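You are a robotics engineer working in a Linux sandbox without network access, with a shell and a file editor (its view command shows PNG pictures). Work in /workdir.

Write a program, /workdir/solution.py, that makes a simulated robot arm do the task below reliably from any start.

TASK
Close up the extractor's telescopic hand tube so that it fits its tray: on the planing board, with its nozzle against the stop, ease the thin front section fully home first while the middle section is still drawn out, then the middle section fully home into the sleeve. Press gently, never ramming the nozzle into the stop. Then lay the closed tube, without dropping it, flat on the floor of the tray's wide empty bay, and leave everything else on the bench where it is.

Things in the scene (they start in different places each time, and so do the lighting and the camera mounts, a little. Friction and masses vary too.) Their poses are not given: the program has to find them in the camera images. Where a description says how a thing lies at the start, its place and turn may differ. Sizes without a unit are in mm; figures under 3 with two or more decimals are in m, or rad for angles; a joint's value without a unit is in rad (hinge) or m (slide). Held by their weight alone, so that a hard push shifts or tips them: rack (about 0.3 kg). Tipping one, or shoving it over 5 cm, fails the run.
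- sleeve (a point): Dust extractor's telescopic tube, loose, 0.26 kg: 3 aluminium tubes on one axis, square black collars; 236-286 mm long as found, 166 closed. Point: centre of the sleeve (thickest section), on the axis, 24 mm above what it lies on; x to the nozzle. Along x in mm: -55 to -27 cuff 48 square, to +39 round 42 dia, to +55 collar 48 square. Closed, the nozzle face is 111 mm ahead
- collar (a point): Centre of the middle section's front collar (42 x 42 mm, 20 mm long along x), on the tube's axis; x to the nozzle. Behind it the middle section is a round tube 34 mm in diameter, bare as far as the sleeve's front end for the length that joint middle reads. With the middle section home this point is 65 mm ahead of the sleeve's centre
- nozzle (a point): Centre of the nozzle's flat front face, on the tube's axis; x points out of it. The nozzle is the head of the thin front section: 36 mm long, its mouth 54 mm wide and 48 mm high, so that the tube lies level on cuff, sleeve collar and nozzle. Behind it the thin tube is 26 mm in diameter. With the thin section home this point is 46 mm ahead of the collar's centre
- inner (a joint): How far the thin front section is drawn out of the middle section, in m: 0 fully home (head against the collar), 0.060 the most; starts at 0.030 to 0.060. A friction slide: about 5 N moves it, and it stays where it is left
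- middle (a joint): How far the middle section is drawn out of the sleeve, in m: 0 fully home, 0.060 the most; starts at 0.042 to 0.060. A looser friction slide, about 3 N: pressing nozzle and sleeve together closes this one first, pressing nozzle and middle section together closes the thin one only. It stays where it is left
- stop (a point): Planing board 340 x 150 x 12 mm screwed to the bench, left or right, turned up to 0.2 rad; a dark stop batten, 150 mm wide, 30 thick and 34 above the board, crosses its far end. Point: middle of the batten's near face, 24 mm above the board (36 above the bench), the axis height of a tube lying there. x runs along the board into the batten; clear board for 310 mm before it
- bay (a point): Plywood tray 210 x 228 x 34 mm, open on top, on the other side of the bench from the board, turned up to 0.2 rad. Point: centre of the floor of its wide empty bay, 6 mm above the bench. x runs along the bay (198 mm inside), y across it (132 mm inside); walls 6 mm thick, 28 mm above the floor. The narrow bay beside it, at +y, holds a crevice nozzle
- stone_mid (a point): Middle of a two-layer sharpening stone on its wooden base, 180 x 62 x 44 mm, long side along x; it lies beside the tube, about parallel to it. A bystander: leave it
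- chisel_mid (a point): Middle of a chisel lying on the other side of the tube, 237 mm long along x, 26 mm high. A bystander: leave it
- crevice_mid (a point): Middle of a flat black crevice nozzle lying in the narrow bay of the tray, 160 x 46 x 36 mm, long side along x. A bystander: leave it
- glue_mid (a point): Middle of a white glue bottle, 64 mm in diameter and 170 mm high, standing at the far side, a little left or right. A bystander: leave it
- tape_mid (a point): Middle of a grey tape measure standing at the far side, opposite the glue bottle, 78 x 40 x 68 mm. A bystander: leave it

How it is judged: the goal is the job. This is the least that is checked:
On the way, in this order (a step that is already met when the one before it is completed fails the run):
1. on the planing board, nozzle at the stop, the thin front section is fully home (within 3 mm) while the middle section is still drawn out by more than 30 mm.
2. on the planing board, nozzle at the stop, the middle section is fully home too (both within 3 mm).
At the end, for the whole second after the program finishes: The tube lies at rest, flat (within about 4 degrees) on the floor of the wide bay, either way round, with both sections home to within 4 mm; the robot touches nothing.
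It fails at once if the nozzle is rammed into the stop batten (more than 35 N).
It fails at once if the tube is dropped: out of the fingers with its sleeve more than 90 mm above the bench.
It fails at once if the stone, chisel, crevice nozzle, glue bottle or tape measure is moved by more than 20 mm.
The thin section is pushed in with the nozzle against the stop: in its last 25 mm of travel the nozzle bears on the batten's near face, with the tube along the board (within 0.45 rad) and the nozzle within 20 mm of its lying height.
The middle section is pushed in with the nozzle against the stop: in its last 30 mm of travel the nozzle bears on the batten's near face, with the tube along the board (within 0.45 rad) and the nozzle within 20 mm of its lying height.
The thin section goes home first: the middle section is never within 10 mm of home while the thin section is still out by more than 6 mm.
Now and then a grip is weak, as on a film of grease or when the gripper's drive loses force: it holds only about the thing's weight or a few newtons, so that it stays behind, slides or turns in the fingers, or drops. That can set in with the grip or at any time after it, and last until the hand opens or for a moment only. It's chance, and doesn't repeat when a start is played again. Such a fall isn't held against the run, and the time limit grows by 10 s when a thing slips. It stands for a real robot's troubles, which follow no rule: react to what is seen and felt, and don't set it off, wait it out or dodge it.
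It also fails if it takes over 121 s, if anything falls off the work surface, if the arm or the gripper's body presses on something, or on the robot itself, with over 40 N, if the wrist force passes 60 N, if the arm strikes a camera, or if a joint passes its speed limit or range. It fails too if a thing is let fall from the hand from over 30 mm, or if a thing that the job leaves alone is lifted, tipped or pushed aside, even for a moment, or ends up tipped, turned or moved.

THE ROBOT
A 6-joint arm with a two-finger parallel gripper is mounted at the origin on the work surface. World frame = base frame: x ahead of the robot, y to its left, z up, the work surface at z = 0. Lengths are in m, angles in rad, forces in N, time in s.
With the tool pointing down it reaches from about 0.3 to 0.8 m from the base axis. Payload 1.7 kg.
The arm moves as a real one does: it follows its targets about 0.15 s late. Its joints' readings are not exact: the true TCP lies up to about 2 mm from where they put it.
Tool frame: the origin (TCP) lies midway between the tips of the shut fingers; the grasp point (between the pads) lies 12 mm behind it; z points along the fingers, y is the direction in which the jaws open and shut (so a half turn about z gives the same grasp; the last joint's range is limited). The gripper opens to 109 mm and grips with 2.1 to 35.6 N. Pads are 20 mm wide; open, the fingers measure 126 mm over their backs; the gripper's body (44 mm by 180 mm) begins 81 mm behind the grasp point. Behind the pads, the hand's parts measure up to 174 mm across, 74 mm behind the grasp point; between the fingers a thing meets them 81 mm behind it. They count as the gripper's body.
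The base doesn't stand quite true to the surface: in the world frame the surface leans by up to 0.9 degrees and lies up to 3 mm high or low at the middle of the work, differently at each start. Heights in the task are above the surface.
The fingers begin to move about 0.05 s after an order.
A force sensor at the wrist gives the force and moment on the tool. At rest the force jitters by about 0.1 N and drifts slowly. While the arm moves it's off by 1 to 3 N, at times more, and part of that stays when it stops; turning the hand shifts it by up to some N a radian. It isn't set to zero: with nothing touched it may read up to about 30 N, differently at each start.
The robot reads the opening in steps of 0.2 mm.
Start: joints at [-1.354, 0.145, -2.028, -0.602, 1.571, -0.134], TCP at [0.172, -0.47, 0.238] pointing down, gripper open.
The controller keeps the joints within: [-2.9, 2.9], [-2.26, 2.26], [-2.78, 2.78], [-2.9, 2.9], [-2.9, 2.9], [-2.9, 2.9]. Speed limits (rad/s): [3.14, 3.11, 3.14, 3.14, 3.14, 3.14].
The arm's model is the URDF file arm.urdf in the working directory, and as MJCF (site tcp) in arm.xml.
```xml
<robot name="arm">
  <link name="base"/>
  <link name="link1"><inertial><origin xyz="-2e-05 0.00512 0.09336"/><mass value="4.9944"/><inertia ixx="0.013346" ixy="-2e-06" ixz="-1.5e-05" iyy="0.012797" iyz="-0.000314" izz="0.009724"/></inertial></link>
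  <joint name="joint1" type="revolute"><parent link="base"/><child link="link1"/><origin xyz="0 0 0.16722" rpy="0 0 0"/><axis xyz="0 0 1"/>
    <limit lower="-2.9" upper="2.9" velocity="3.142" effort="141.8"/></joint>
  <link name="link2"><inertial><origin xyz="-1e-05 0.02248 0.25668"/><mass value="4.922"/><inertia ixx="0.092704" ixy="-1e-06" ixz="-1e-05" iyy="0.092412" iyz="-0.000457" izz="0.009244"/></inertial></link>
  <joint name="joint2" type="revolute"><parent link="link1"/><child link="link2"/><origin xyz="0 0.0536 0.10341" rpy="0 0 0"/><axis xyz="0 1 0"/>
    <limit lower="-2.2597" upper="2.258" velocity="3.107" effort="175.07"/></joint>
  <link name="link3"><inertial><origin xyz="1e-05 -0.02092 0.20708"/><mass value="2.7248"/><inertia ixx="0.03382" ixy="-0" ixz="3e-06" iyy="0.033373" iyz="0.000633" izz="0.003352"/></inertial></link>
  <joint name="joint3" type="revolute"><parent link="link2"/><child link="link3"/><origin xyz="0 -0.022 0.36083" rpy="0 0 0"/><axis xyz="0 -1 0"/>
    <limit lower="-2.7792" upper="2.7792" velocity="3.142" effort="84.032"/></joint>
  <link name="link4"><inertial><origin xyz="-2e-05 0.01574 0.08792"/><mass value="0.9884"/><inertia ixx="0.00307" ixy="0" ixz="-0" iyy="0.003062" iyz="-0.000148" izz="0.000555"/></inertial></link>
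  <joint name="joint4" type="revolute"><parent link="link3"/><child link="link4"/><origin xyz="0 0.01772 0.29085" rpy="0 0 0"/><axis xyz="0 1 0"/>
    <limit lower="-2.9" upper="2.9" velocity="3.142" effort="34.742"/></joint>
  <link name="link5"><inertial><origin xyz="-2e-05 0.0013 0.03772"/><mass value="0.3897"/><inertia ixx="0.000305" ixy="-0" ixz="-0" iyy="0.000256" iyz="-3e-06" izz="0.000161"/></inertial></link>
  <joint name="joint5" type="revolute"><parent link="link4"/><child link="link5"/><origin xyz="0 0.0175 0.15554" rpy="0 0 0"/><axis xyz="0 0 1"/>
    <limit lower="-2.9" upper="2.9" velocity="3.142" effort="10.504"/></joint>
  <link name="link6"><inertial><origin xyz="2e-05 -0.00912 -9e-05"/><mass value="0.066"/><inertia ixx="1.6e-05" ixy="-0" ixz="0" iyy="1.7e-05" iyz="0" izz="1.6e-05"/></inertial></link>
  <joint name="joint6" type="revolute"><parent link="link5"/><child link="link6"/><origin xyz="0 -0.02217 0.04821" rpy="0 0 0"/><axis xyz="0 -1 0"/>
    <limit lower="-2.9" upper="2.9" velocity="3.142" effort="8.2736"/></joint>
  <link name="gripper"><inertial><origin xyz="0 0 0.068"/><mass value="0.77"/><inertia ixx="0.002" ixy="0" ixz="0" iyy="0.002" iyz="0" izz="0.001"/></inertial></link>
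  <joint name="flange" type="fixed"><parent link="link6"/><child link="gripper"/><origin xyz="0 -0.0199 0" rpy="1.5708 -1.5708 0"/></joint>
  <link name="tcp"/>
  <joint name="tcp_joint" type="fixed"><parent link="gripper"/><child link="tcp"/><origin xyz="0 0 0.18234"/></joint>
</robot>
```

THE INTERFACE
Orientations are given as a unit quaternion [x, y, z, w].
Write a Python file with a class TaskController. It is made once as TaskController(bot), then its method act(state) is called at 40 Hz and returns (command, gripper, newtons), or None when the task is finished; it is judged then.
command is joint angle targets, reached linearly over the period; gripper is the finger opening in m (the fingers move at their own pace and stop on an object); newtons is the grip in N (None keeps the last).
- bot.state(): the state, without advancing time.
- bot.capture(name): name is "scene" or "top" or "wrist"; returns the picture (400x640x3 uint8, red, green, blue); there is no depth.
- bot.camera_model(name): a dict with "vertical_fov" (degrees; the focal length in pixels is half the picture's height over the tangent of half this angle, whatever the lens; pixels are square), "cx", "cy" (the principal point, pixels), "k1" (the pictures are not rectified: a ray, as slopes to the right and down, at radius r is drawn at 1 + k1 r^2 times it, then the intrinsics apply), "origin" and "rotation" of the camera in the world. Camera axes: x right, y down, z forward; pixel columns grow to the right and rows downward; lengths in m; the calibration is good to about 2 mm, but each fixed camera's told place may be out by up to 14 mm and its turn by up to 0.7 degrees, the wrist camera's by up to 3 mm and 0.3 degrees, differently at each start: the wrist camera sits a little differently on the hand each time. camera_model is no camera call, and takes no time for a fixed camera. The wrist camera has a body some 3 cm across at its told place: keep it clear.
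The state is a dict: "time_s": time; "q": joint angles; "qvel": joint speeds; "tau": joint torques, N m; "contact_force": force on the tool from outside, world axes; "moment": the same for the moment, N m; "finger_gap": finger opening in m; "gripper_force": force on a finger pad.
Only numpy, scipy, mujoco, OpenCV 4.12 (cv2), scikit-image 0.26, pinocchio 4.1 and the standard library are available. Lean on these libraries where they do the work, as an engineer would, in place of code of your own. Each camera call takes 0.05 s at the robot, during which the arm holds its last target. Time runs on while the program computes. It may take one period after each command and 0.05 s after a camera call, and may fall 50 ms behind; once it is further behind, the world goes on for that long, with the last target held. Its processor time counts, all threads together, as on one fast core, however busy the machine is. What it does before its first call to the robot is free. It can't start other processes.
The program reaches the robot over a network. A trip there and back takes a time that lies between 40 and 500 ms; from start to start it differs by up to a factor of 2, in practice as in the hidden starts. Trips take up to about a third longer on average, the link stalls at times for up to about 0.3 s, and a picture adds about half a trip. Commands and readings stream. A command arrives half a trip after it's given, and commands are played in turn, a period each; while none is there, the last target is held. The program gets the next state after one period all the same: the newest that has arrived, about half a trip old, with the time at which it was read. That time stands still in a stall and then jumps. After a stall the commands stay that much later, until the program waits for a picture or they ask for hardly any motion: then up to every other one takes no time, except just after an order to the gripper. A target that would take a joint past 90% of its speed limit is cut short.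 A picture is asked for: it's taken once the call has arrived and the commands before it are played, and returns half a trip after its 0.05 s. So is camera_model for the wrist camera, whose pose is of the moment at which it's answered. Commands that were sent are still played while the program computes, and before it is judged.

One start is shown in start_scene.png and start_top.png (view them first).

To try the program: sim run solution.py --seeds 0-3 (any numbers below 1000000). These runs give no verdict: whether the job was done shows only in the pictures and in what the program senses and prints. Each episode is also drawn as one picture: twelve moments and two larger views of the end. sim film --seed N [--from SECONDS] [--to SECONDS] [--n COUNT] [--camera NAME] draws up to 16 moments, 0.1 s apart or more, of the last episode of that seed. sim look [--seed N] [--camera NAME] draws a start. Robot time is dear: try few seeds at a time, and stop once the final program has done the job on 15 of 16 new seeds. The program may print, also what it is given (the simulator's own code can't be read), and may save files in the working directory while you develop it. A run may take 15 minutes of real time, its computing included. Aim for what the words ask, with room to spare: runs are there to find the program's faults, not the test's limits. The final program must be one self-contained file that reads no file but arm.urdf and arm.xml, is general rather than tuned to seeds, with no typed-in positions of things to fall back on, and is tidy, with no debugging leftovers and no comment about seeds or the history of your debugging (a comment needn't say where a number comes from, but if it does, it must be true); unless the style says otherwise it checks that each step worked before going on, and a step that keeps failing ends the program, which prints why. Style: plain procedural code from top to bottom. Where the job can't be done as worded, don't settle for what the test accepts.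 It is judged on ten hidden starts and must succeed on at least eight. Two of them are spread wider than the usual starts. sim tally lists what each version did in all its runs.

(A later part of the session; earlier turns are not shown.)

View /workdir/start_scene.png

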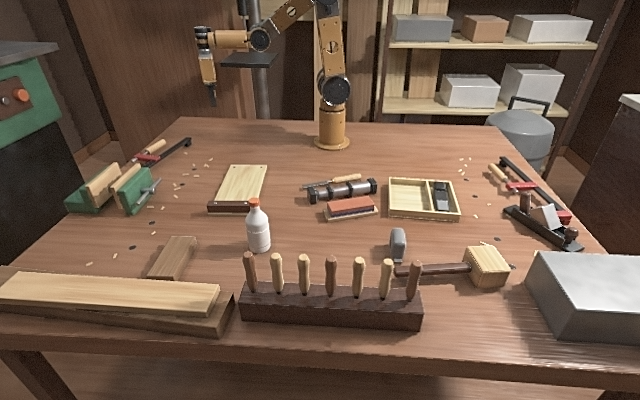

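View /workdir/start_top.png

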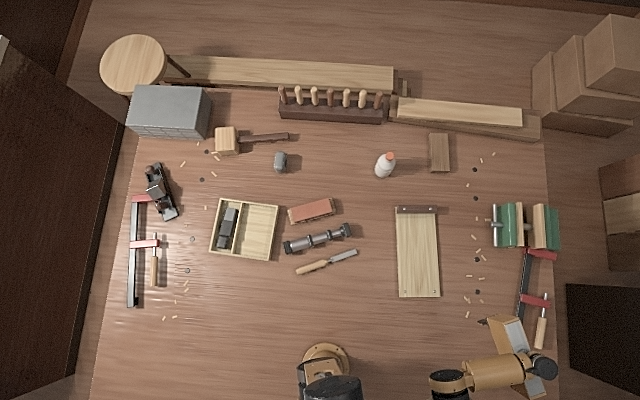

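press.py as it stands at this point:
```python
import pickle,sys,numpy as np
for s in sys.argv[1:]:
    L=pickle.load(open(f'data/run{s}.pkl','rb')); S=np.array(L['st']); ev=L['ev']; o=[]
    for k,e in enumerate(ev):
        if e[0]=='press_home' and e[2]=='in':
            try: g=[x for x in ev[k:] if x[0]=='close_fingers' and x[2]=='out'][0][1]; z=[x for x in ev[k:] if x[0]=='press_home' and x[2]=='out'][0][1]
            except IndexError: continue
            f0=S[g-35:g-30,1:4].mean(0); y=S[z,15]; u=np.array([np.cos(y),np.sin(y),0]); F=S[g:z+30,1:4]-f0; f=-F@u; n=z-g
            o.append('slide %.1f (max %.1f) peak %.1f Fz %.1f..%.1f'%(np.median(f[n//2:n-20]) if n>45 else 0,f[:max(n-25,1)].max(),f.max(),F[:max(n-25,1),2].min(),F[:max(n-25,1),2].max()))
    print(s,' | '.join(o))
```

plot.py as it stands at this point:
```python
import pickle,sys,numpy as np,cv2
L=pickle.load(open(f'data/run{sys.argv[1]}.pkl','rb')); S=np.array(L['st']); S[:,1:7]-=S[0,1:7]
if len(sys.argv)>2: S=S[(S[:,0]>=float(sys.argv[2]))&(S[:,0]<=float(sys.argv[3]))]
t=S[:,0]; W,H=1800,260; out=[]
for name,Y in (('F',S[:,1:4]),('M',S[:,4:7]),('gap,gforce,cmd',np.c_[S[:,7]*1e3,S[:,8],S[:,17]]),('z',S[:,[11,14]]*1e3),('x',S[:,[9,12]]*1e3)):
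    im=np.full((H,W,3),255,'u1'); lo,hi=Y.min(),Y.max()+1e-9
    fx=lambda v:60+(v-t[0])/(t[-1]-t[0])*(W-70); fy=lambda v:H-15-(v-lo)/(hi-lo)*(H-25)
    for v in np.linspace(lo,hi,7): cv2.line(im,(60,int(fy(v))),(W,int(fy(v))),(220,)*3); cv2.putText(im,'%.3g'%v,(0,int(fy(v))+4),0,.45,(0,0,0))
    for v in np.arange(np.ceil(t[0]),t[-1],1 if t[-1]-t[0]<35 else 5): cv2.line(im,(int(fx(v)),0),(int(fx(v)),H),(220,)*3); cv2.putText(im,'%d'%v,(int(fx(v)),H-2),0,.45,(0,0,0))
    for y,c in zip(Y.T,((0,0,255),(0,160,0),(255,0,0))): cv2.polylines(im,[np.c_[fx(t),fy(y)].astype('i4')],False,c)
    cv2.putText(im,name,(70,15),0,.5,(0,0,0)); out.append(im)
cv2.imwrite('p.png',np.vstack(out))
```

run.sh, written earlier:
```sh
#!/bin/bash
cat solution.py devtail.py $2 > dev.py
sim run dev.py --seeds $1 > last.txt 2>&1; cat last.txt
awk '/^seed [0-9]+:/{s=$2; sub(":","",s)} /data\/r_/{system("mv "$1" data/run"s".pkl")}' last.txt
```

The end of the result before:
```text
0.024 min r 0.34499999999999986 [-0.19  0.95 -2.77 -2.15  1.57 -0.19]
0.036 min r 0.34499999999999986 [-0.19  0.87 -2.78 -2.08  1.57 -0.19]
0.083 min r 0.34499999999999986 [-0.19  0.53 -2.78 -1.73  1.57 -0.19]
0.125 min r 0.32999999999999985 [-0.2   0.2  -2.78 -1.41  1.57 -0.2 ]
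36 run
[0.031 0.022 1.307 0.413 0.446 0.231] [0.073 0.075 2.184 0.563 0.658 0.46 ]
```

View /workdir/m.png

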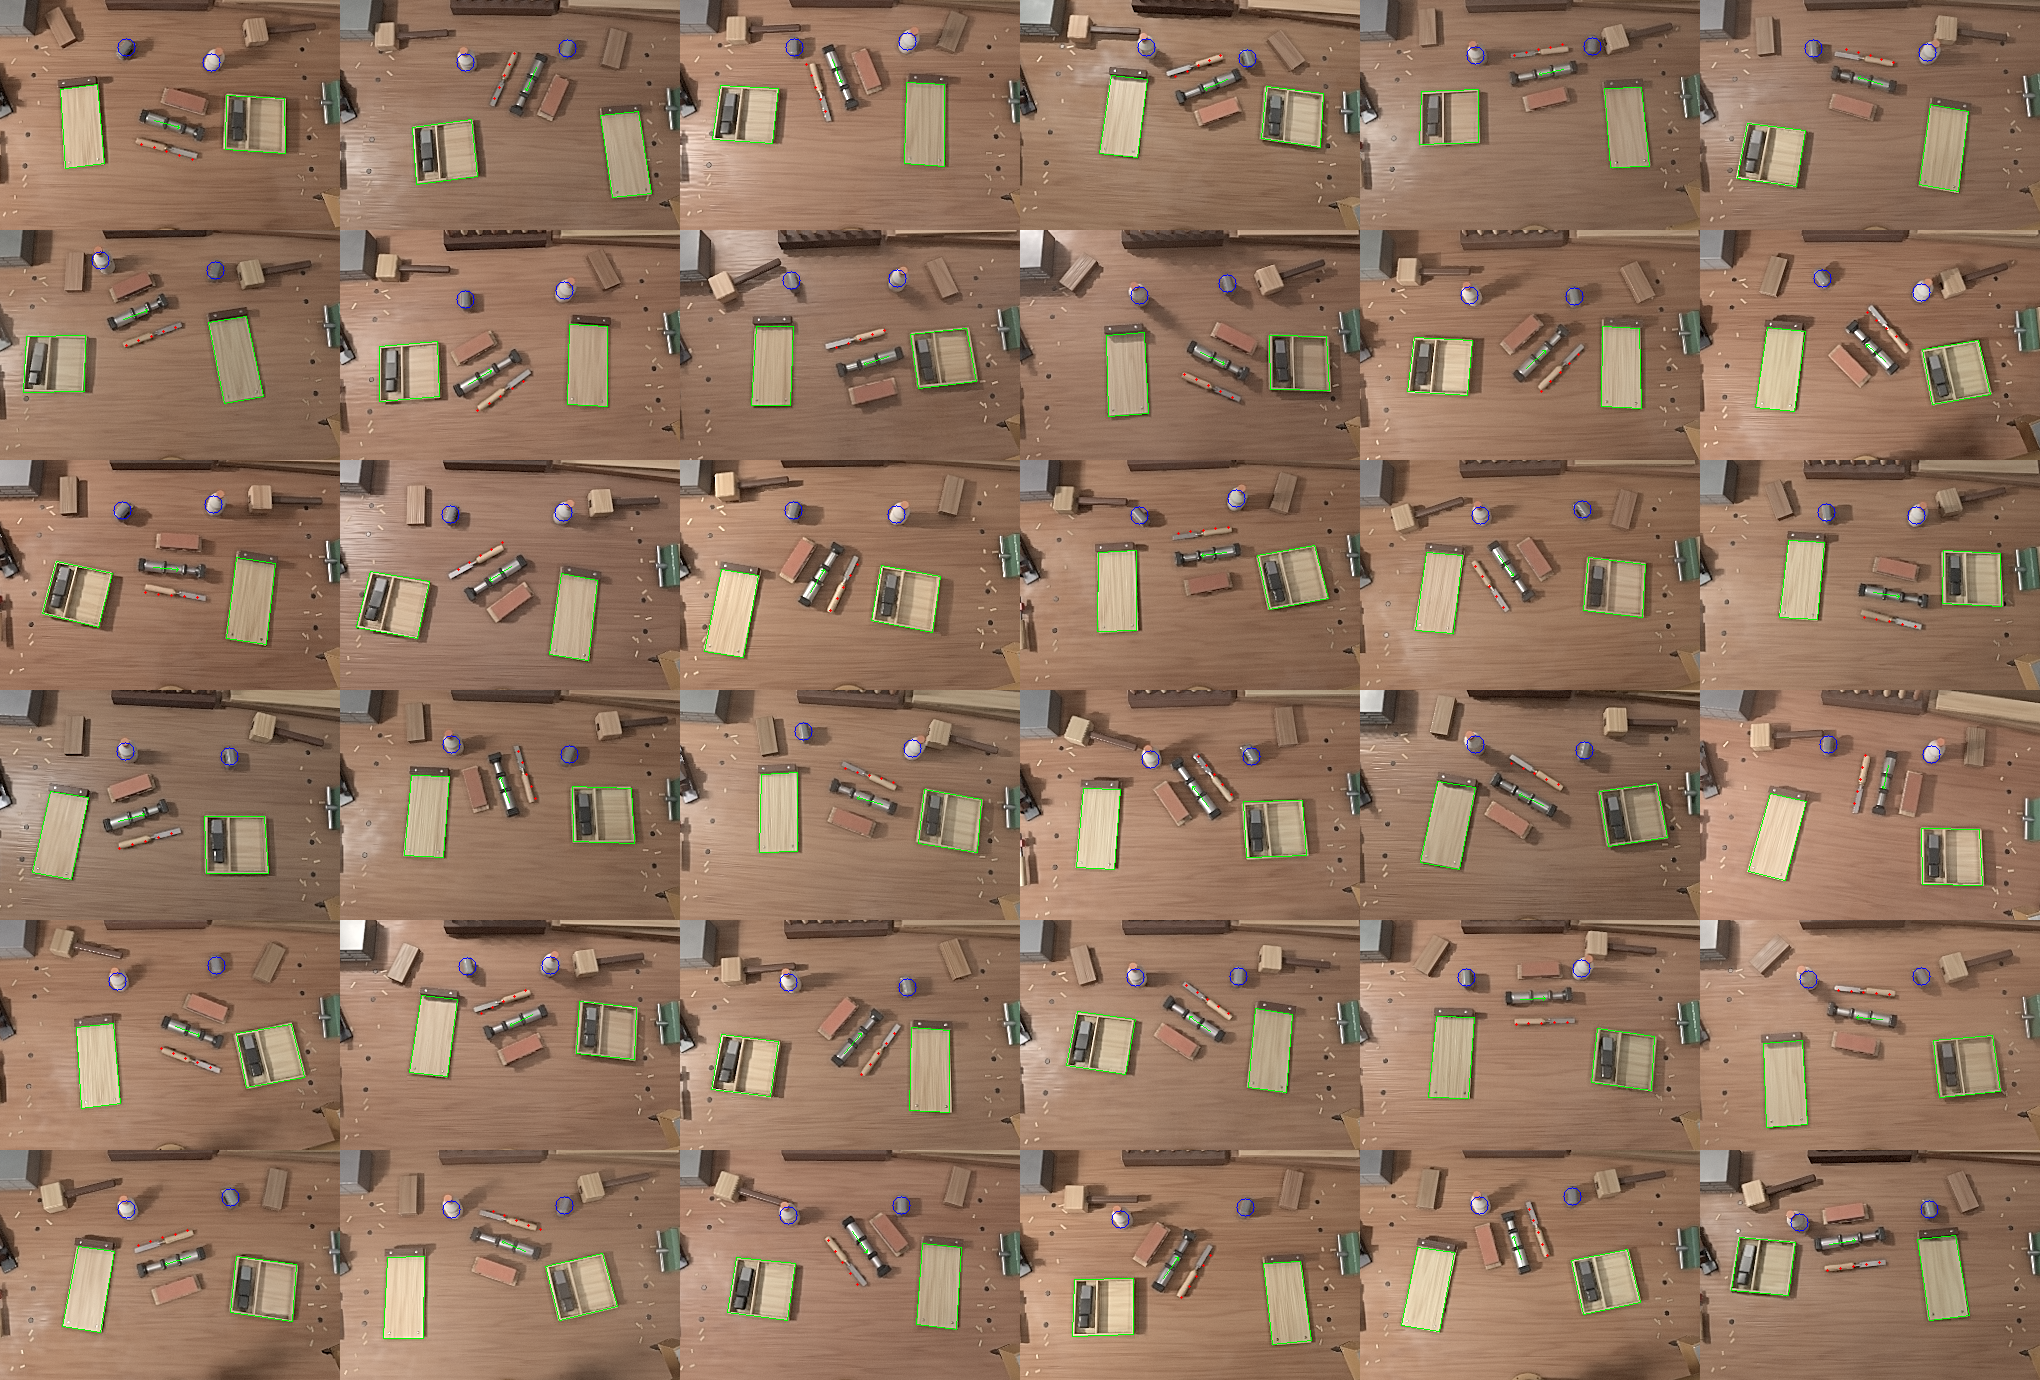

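```bash
cd /workdir; ./run.sh 20-23 | cut -c1-150; python3 press.py 20 21 22 23; python3 plot.py 20
```

View /workdir/p.png

```text
seed 20: ran (70.92 s, 1.59 s of it while the program computed)
  peaks (forces smoothed over 0.04 s; joint_speed as a share of its limit): {'wrist_N': 22.12, 'joint_speed': 0.51}
  printed:
      0.0-  2.6 measure_fixture [ 573.6 -361.4   40.5 -194.5    0.     0.     0. ]   [1, '1.00 z41 p-0 m0.0 i0.0', '1.00 z41 p-0 m0.0 i0.0']
      2.6-  5.5 measure_fixture [422.2 326.7   1.9  50.2   0.    0.    0. ]   [1, '1.00 z2 p-0 m0.0 i0.0', '1.00 z2 p-0 m0.0 i0.0']
      5.5-  9.9 locate_tube [  449.9    -2.2    25.4 -1694.7    -0.     42.1    41.1]   [4, '1.00 z28 p-18 m42.4 i41.1', '1.00 z25 p-23 m42.1 i41.1']
          in hand lag 0 1.0
     17.8- 20.5 set_down   touch dz 5.1 
     21.7- 25.2 locate_tube [ 368.5 -321.6   38.6 -193.1   -0.    42.3   41.5]   [4, '1.00 z43 p-29 m42.0 i41.5', '0.92 z39 p-40 m42.3 i41.5']
     25.2- 34.1 press_home [ 423.1 -332.4   38.6 -194.5    0.    42.3    0. ] True  
     35.3- 38.8 locate_tube [ 421.3 -331.2   39.6 -195.8   -0.    41.6    1.9]   [4, '0.97 z43 p-24 m41.5 i2.2', '0.95 z40 p-15 m41.6 i1.9']
     38.8- 47.9 press_home [ 462.8 -339.3   39.6 -194.5    0.     0.     1.9] True  
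     49.1- 52.4 locate_tube [ 462.7 -339.2   38.8 -194.5   -0.     1.7    0. ]   [3, '1.00 z42 p-32 m0.2 i0.1', '0.96 z39 p-38 m0.9 i0.8']
          in hand lag 0 0.99
     61.1- 64.4 set_down   touch dz -0.0 
     65.6- 68.9 locate_tube [396.6 327.1  26.6  49.   -0.    0.    0. ]   [3, '1.00 z30 p-27 m-0.6 i-0.6', '1.00 z27 p-28 m-0.1 i-0.1']
    done: the closed tube lies in the bay
    data/r_37017848.pkl
seed 21: ran (69.13 s, 1.72 s of it while the program computed)
  peaks (forces smoothed over 0.04 s; joint_speed as a share of its limit): {'wrist_N': 20.33, 'joint_speed': 0.58}
  printed:
      0.0-  2.5 measure_fixture [ 421.7 -318.2   12.1   66.2    0.     0.     0. ]   [1, '1.00 z12 p0 m0.0 i0.0', '1.00 z12 p0 m0.0 i0.0']
      2.5-  5.2 measure_fixture [ 552.7  396.6   40.7 -125.1    0.     0.     0. ]   [1, '1.00 z41 p0 m0.0 i0.0', '1.00 z41 p0 m0.0 i0.0']
      5.2-  9.6 locate_tube [  558.5   188.7    24.1 -1084.6    -0.     59.     48.7]   [8, '0.91 z24 p-19 m59.1 i48.7', '0.92 z24 p-15 m59.0 i48.7']
          in hand lag 0 0.99
     16.2- 19.8 set_down   touch dz -2.8 
     20.9- 24.3 locate_tube [ 320.8  426.    37.7 -117.1   -0.    58.3   48.4]   [4, '1.00 z41 p-3 m58.4 i48.4', '0.98 z38 p-4 m58.3 i48.4']
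     24.3- 33.6 press_home [ 384.8  417.9   37.7 -125.1    0.    58.3    0. ] True  
     34.7- 38.0 locate_tube [ 383.4  417.9   37.2 -124.9    0.    58.2    1.2]   [4, '0.98 z39 p5 m58.2 i1.0', '0.95 z37 p11 m58.2 i1.2']
     38.0- 47.4 press_home [ 441.4  410.6   37.2 -125.1    0.     0.     1.2] True  
     48.5- 51.8 locate_tube [ 441.2  410.5   34.9 -119.5   -0.     1.5    0. ]   [3, '1.00 z36 p-18 m0.6 i0.7', '0.94 z35 p-10 m0.7 i0.8']
          in hand lag 0 1.0
     59.6- 62.7 set_down   touch dz -1.1 
     63.9- 67.1 locate_tube [ 396.1 -320.7   36.6   65.7   -0.     0.     0. ]   [3, '1.00 z39 p-18 m-0.7 i-0.6', '0.98 z37 p-20 m-0.2 i-0.1']
    done: the closed tube lies in the bay
    data/r_39637563.pkl
seed 22: ran (96.03 s, 2.06 s of it while the program computed)
  peaks (forces smoothed over 0.04 s; joint_speed as a share of its limit): {'wrist_N': 23.82, 'joint_speed': 0.58}
  printed:
      0.0-  2.5 measure_fixture [ 427.8 -347.2    5.1 -118.9    0.     0.     0. ]   [1, '1.00 z5 p0 m0.0 i0.0', '1.00 z5 p0 m0.0 i0.0']
      2.5-  5.4 measure_fixture [ 565.   350.    36.3 -154.1    0.     0.     0. ]   [1, '1.00 z36 p0 m0.0 i0.0', '1.00 z36 p0 m0.0 i0.0']
      5.4- 10.6 locate_tube [ 585.6   13.9   21.1 1081.8   -0.    58.4   42.8]   [4, '1.00 z23 p-5 m58.3 i42.8', '0.98 z21 p-8 m58.4 i42.8']
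          in hand lag 0 1.0
     18.8- 22.8 set_down   touch dz -2.5 
     24.0- 27.6 locate_tube [ 340.1  386.5   32.8 -155.4   -0.    57.5   42.4]   [4, '0.99 z37 p-17 m58.1 i42.4', '0.92 z33 p-12 m57.5 i42.4']
     27.6- 37.0 press_home [ 398.6  377.4   32.8 -154.1    0.    57.5    0. ] True  
     38.2- 41.8 locate_tube [ 395.4  377.1   33.3 -155.6    0.    57.8    8.8]   [8, '0.93 z36 p-8 m57.6 i8.2', '0.86 z33 p0 m57.8 i8.8']
     41.8- 46.9 press_home [ 398.3  376.6   33.3 -154.1    0.    57.8    0. ] True  
     48.1- 51.8 locate_tube [ 395.5  377.6   33.  -157.3    0.    57.4    9. ]   [8, '0.92 z36 p-6 m57.4 i8.3', '0.88 z33 p2 m57.4 i9.0']
     51.8- 56.5 press_home [ 398.7  377.1   33.  -154.1    0.    57.4    0. ] True  
     57.8- 61.4 locate_tube [ 395.5  377.8   32.9 -156.5    0.    57.1    0.2]   [4, '0.97 z36 p-3 m56.9 i0.4', '0.93 z33 p5 m57.1 i0.2']
     61.4- 71.6 press_home [ 455.3  368.5   32.9 -154.1    0.     0.     0.2] True  
     72.8- 76.5 locate_tube [ 452.9  368.9   30.4 -151.2   -0.     0.     0. ]   [5, '1.00 z32 p-29 m-1.0 i-0.8', '1.00 z30 p-29 m-0.5 i-0.3']
          in hand lag 0 0.99
     85.2- 88.8 set_down   touch dz -0.8 
     90.0- 93.6 locate_tube [ 402.9 -346.    29.2 -116.8   -0.     0.     0. ]   [3, '1.00 z31 p-36 m-0.7 i-0.8', '1.00 z29 p-28 m-0.5 i-0.5']
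    done: the closed tube lies in the bay
    data/r_35496389.pkl
seed 23: ran (93.54 s, 1.88 s of it while the program computed)
  peaks (forces smoothed over 0.04 s; joint_speed as a share of its limit): {'wrist_N': 21.8, 'joint_speed': 0.65}
  printed:
      0.0-  2.5 measure_fixture [ 404.6 -322.7   11.8   63.1    0.     0.     0. ]   [1, '1.00 z12 p0 m0.0 i0.0', '1.00 z12 p0 m0.0 i0.0']
      2.5-  5.1 measure_fixture [526.2 398.7  39.1  72.1   0.    0.    0. ]   [1, '1.00 z39 p-0 m0.0 i0.0', '1.00 z39 p-0 m0.0 i0.0']
      5.1-  9.3 locate_tube [ 619.3  102.1   28.1 2871.9   -0.    57.6   48.9]   [4, '0.99 z27 p1 m56.4 i48.9', '0.87 z28 p-4 m57.6 i48.9']
          in hand lag 53 0.34
    the tube slipped on lifting
     14.2- 14.7 set_down   touch dz 58.6 
     15.8- 19.0 locate_tube [ 619.1  102.1   26.5 2868.    -0.    58.3   48.7]   [4, '1.00 z28 p4 m56.7 i48.7', '0.91 z27 p-4 m58.3 i48.7']
          in hand lag 0 1.0
     29.4- 33.3 set_down   touch dz -3.1 
     34.4- 39.6 locate_tube [ 290.   382.5   35.6 6357.2   -0.    55.9   49.2]   [4, '1.00 z38 p-14 m56.4 i49.2', '0.98 z36 p-7 m55.9 i49.2']
     39.6- 49.2 press_home [359.6 387.5  35.6  72.1   0.   55.9   0. ] True  
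     50.2- 53.6 locate_tube [357.5 386.8  35.8  72.3  -0.   56.5   0.9]   [4, '1.00 z37 p-8 m56.5 i1.1', '1.00 z36 p-4 m56.5 i0.9']
     53.6- 63.9 press_home [414.5 390.9  35.8  72.1   0.    0.    0.9] False  
    the end of the middle section's travel was not felt
     65.1- 68.3 locate_tube [413.3 390.6  34.4  75.8  -0.    1.7   0. ]   [3, '0.98 z38 p3 m0.3 i0.4', '0.98 z34 p-14 m0.8 i0.9']
     68.3- 72.2 press_home [415.5 390.8  34.4  72.1   0.    0.    0. ] True  
     73.3- 76.4 locate_tube [414.  390.9  35.1  74.8  -0.    1.    0. ]   [3, '1.00 z37 p-26 m0.2 i0.2', '0.96 z35 p-18 m0.5 i0.6']
          in hand lag 0 0.99
     84.2- 87.2 set_down   touch dz -0.9 
     88.4- 91.6 locate_tube [ 378.1 -325.    35.5   58.6   -0.     0.     0. ]   [3, '1.00 z39 p-30 m-0.7 i-0.7', '0.98 z36 p-33 m-0.2 i-0.3']
    done: the closed tube lies in the bay
    data/r_36365684.pkl
seed 20 drawn, picture: /workdir/pics/film_100_20.png
seed 21 drawn, picture: /workdir/pics/film_100_21.png
seed 22 drawn, picture: /workdir/pics/film_100_22.png
seed 23 drawn, picture: /workdir/pics/film_100_23.png
4 run
20 slide 6.0 (max 7.9) peak 19.4 Fz 0.1..7.7 | slide 3.6 (max 5.4) peak 18.7 Fz -2.7..4.2
21 slide 5.6 (max 6.8) peak 18.3 Fz -0.7..7.1 | slide 3.7 (max 4.3) peak 16.7 Fz -2.8..1.6
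22 slide 5.7 (max 7.8) peak 19.6 Fz -0.4..5.7 | slide 0.0 (max 0.6) peak 19.5 Fz -0.5..-0.1 | slide 0.0 (max 1.3) peak 19.7 Fz 0.6..0.9 | slide 3.7 (max 4.3) peak 19.4 Fz -2.7..1.8
23 slide 5.7 (max 7.9) peak 18.6 Fz -0.2..6.3 | slide 3.5 (max 4.5) peak 4.5 Fz -2.2..1.5 | slide 0.0 (max -0.6) peak 19.1 Fz 0.3..0.5
```

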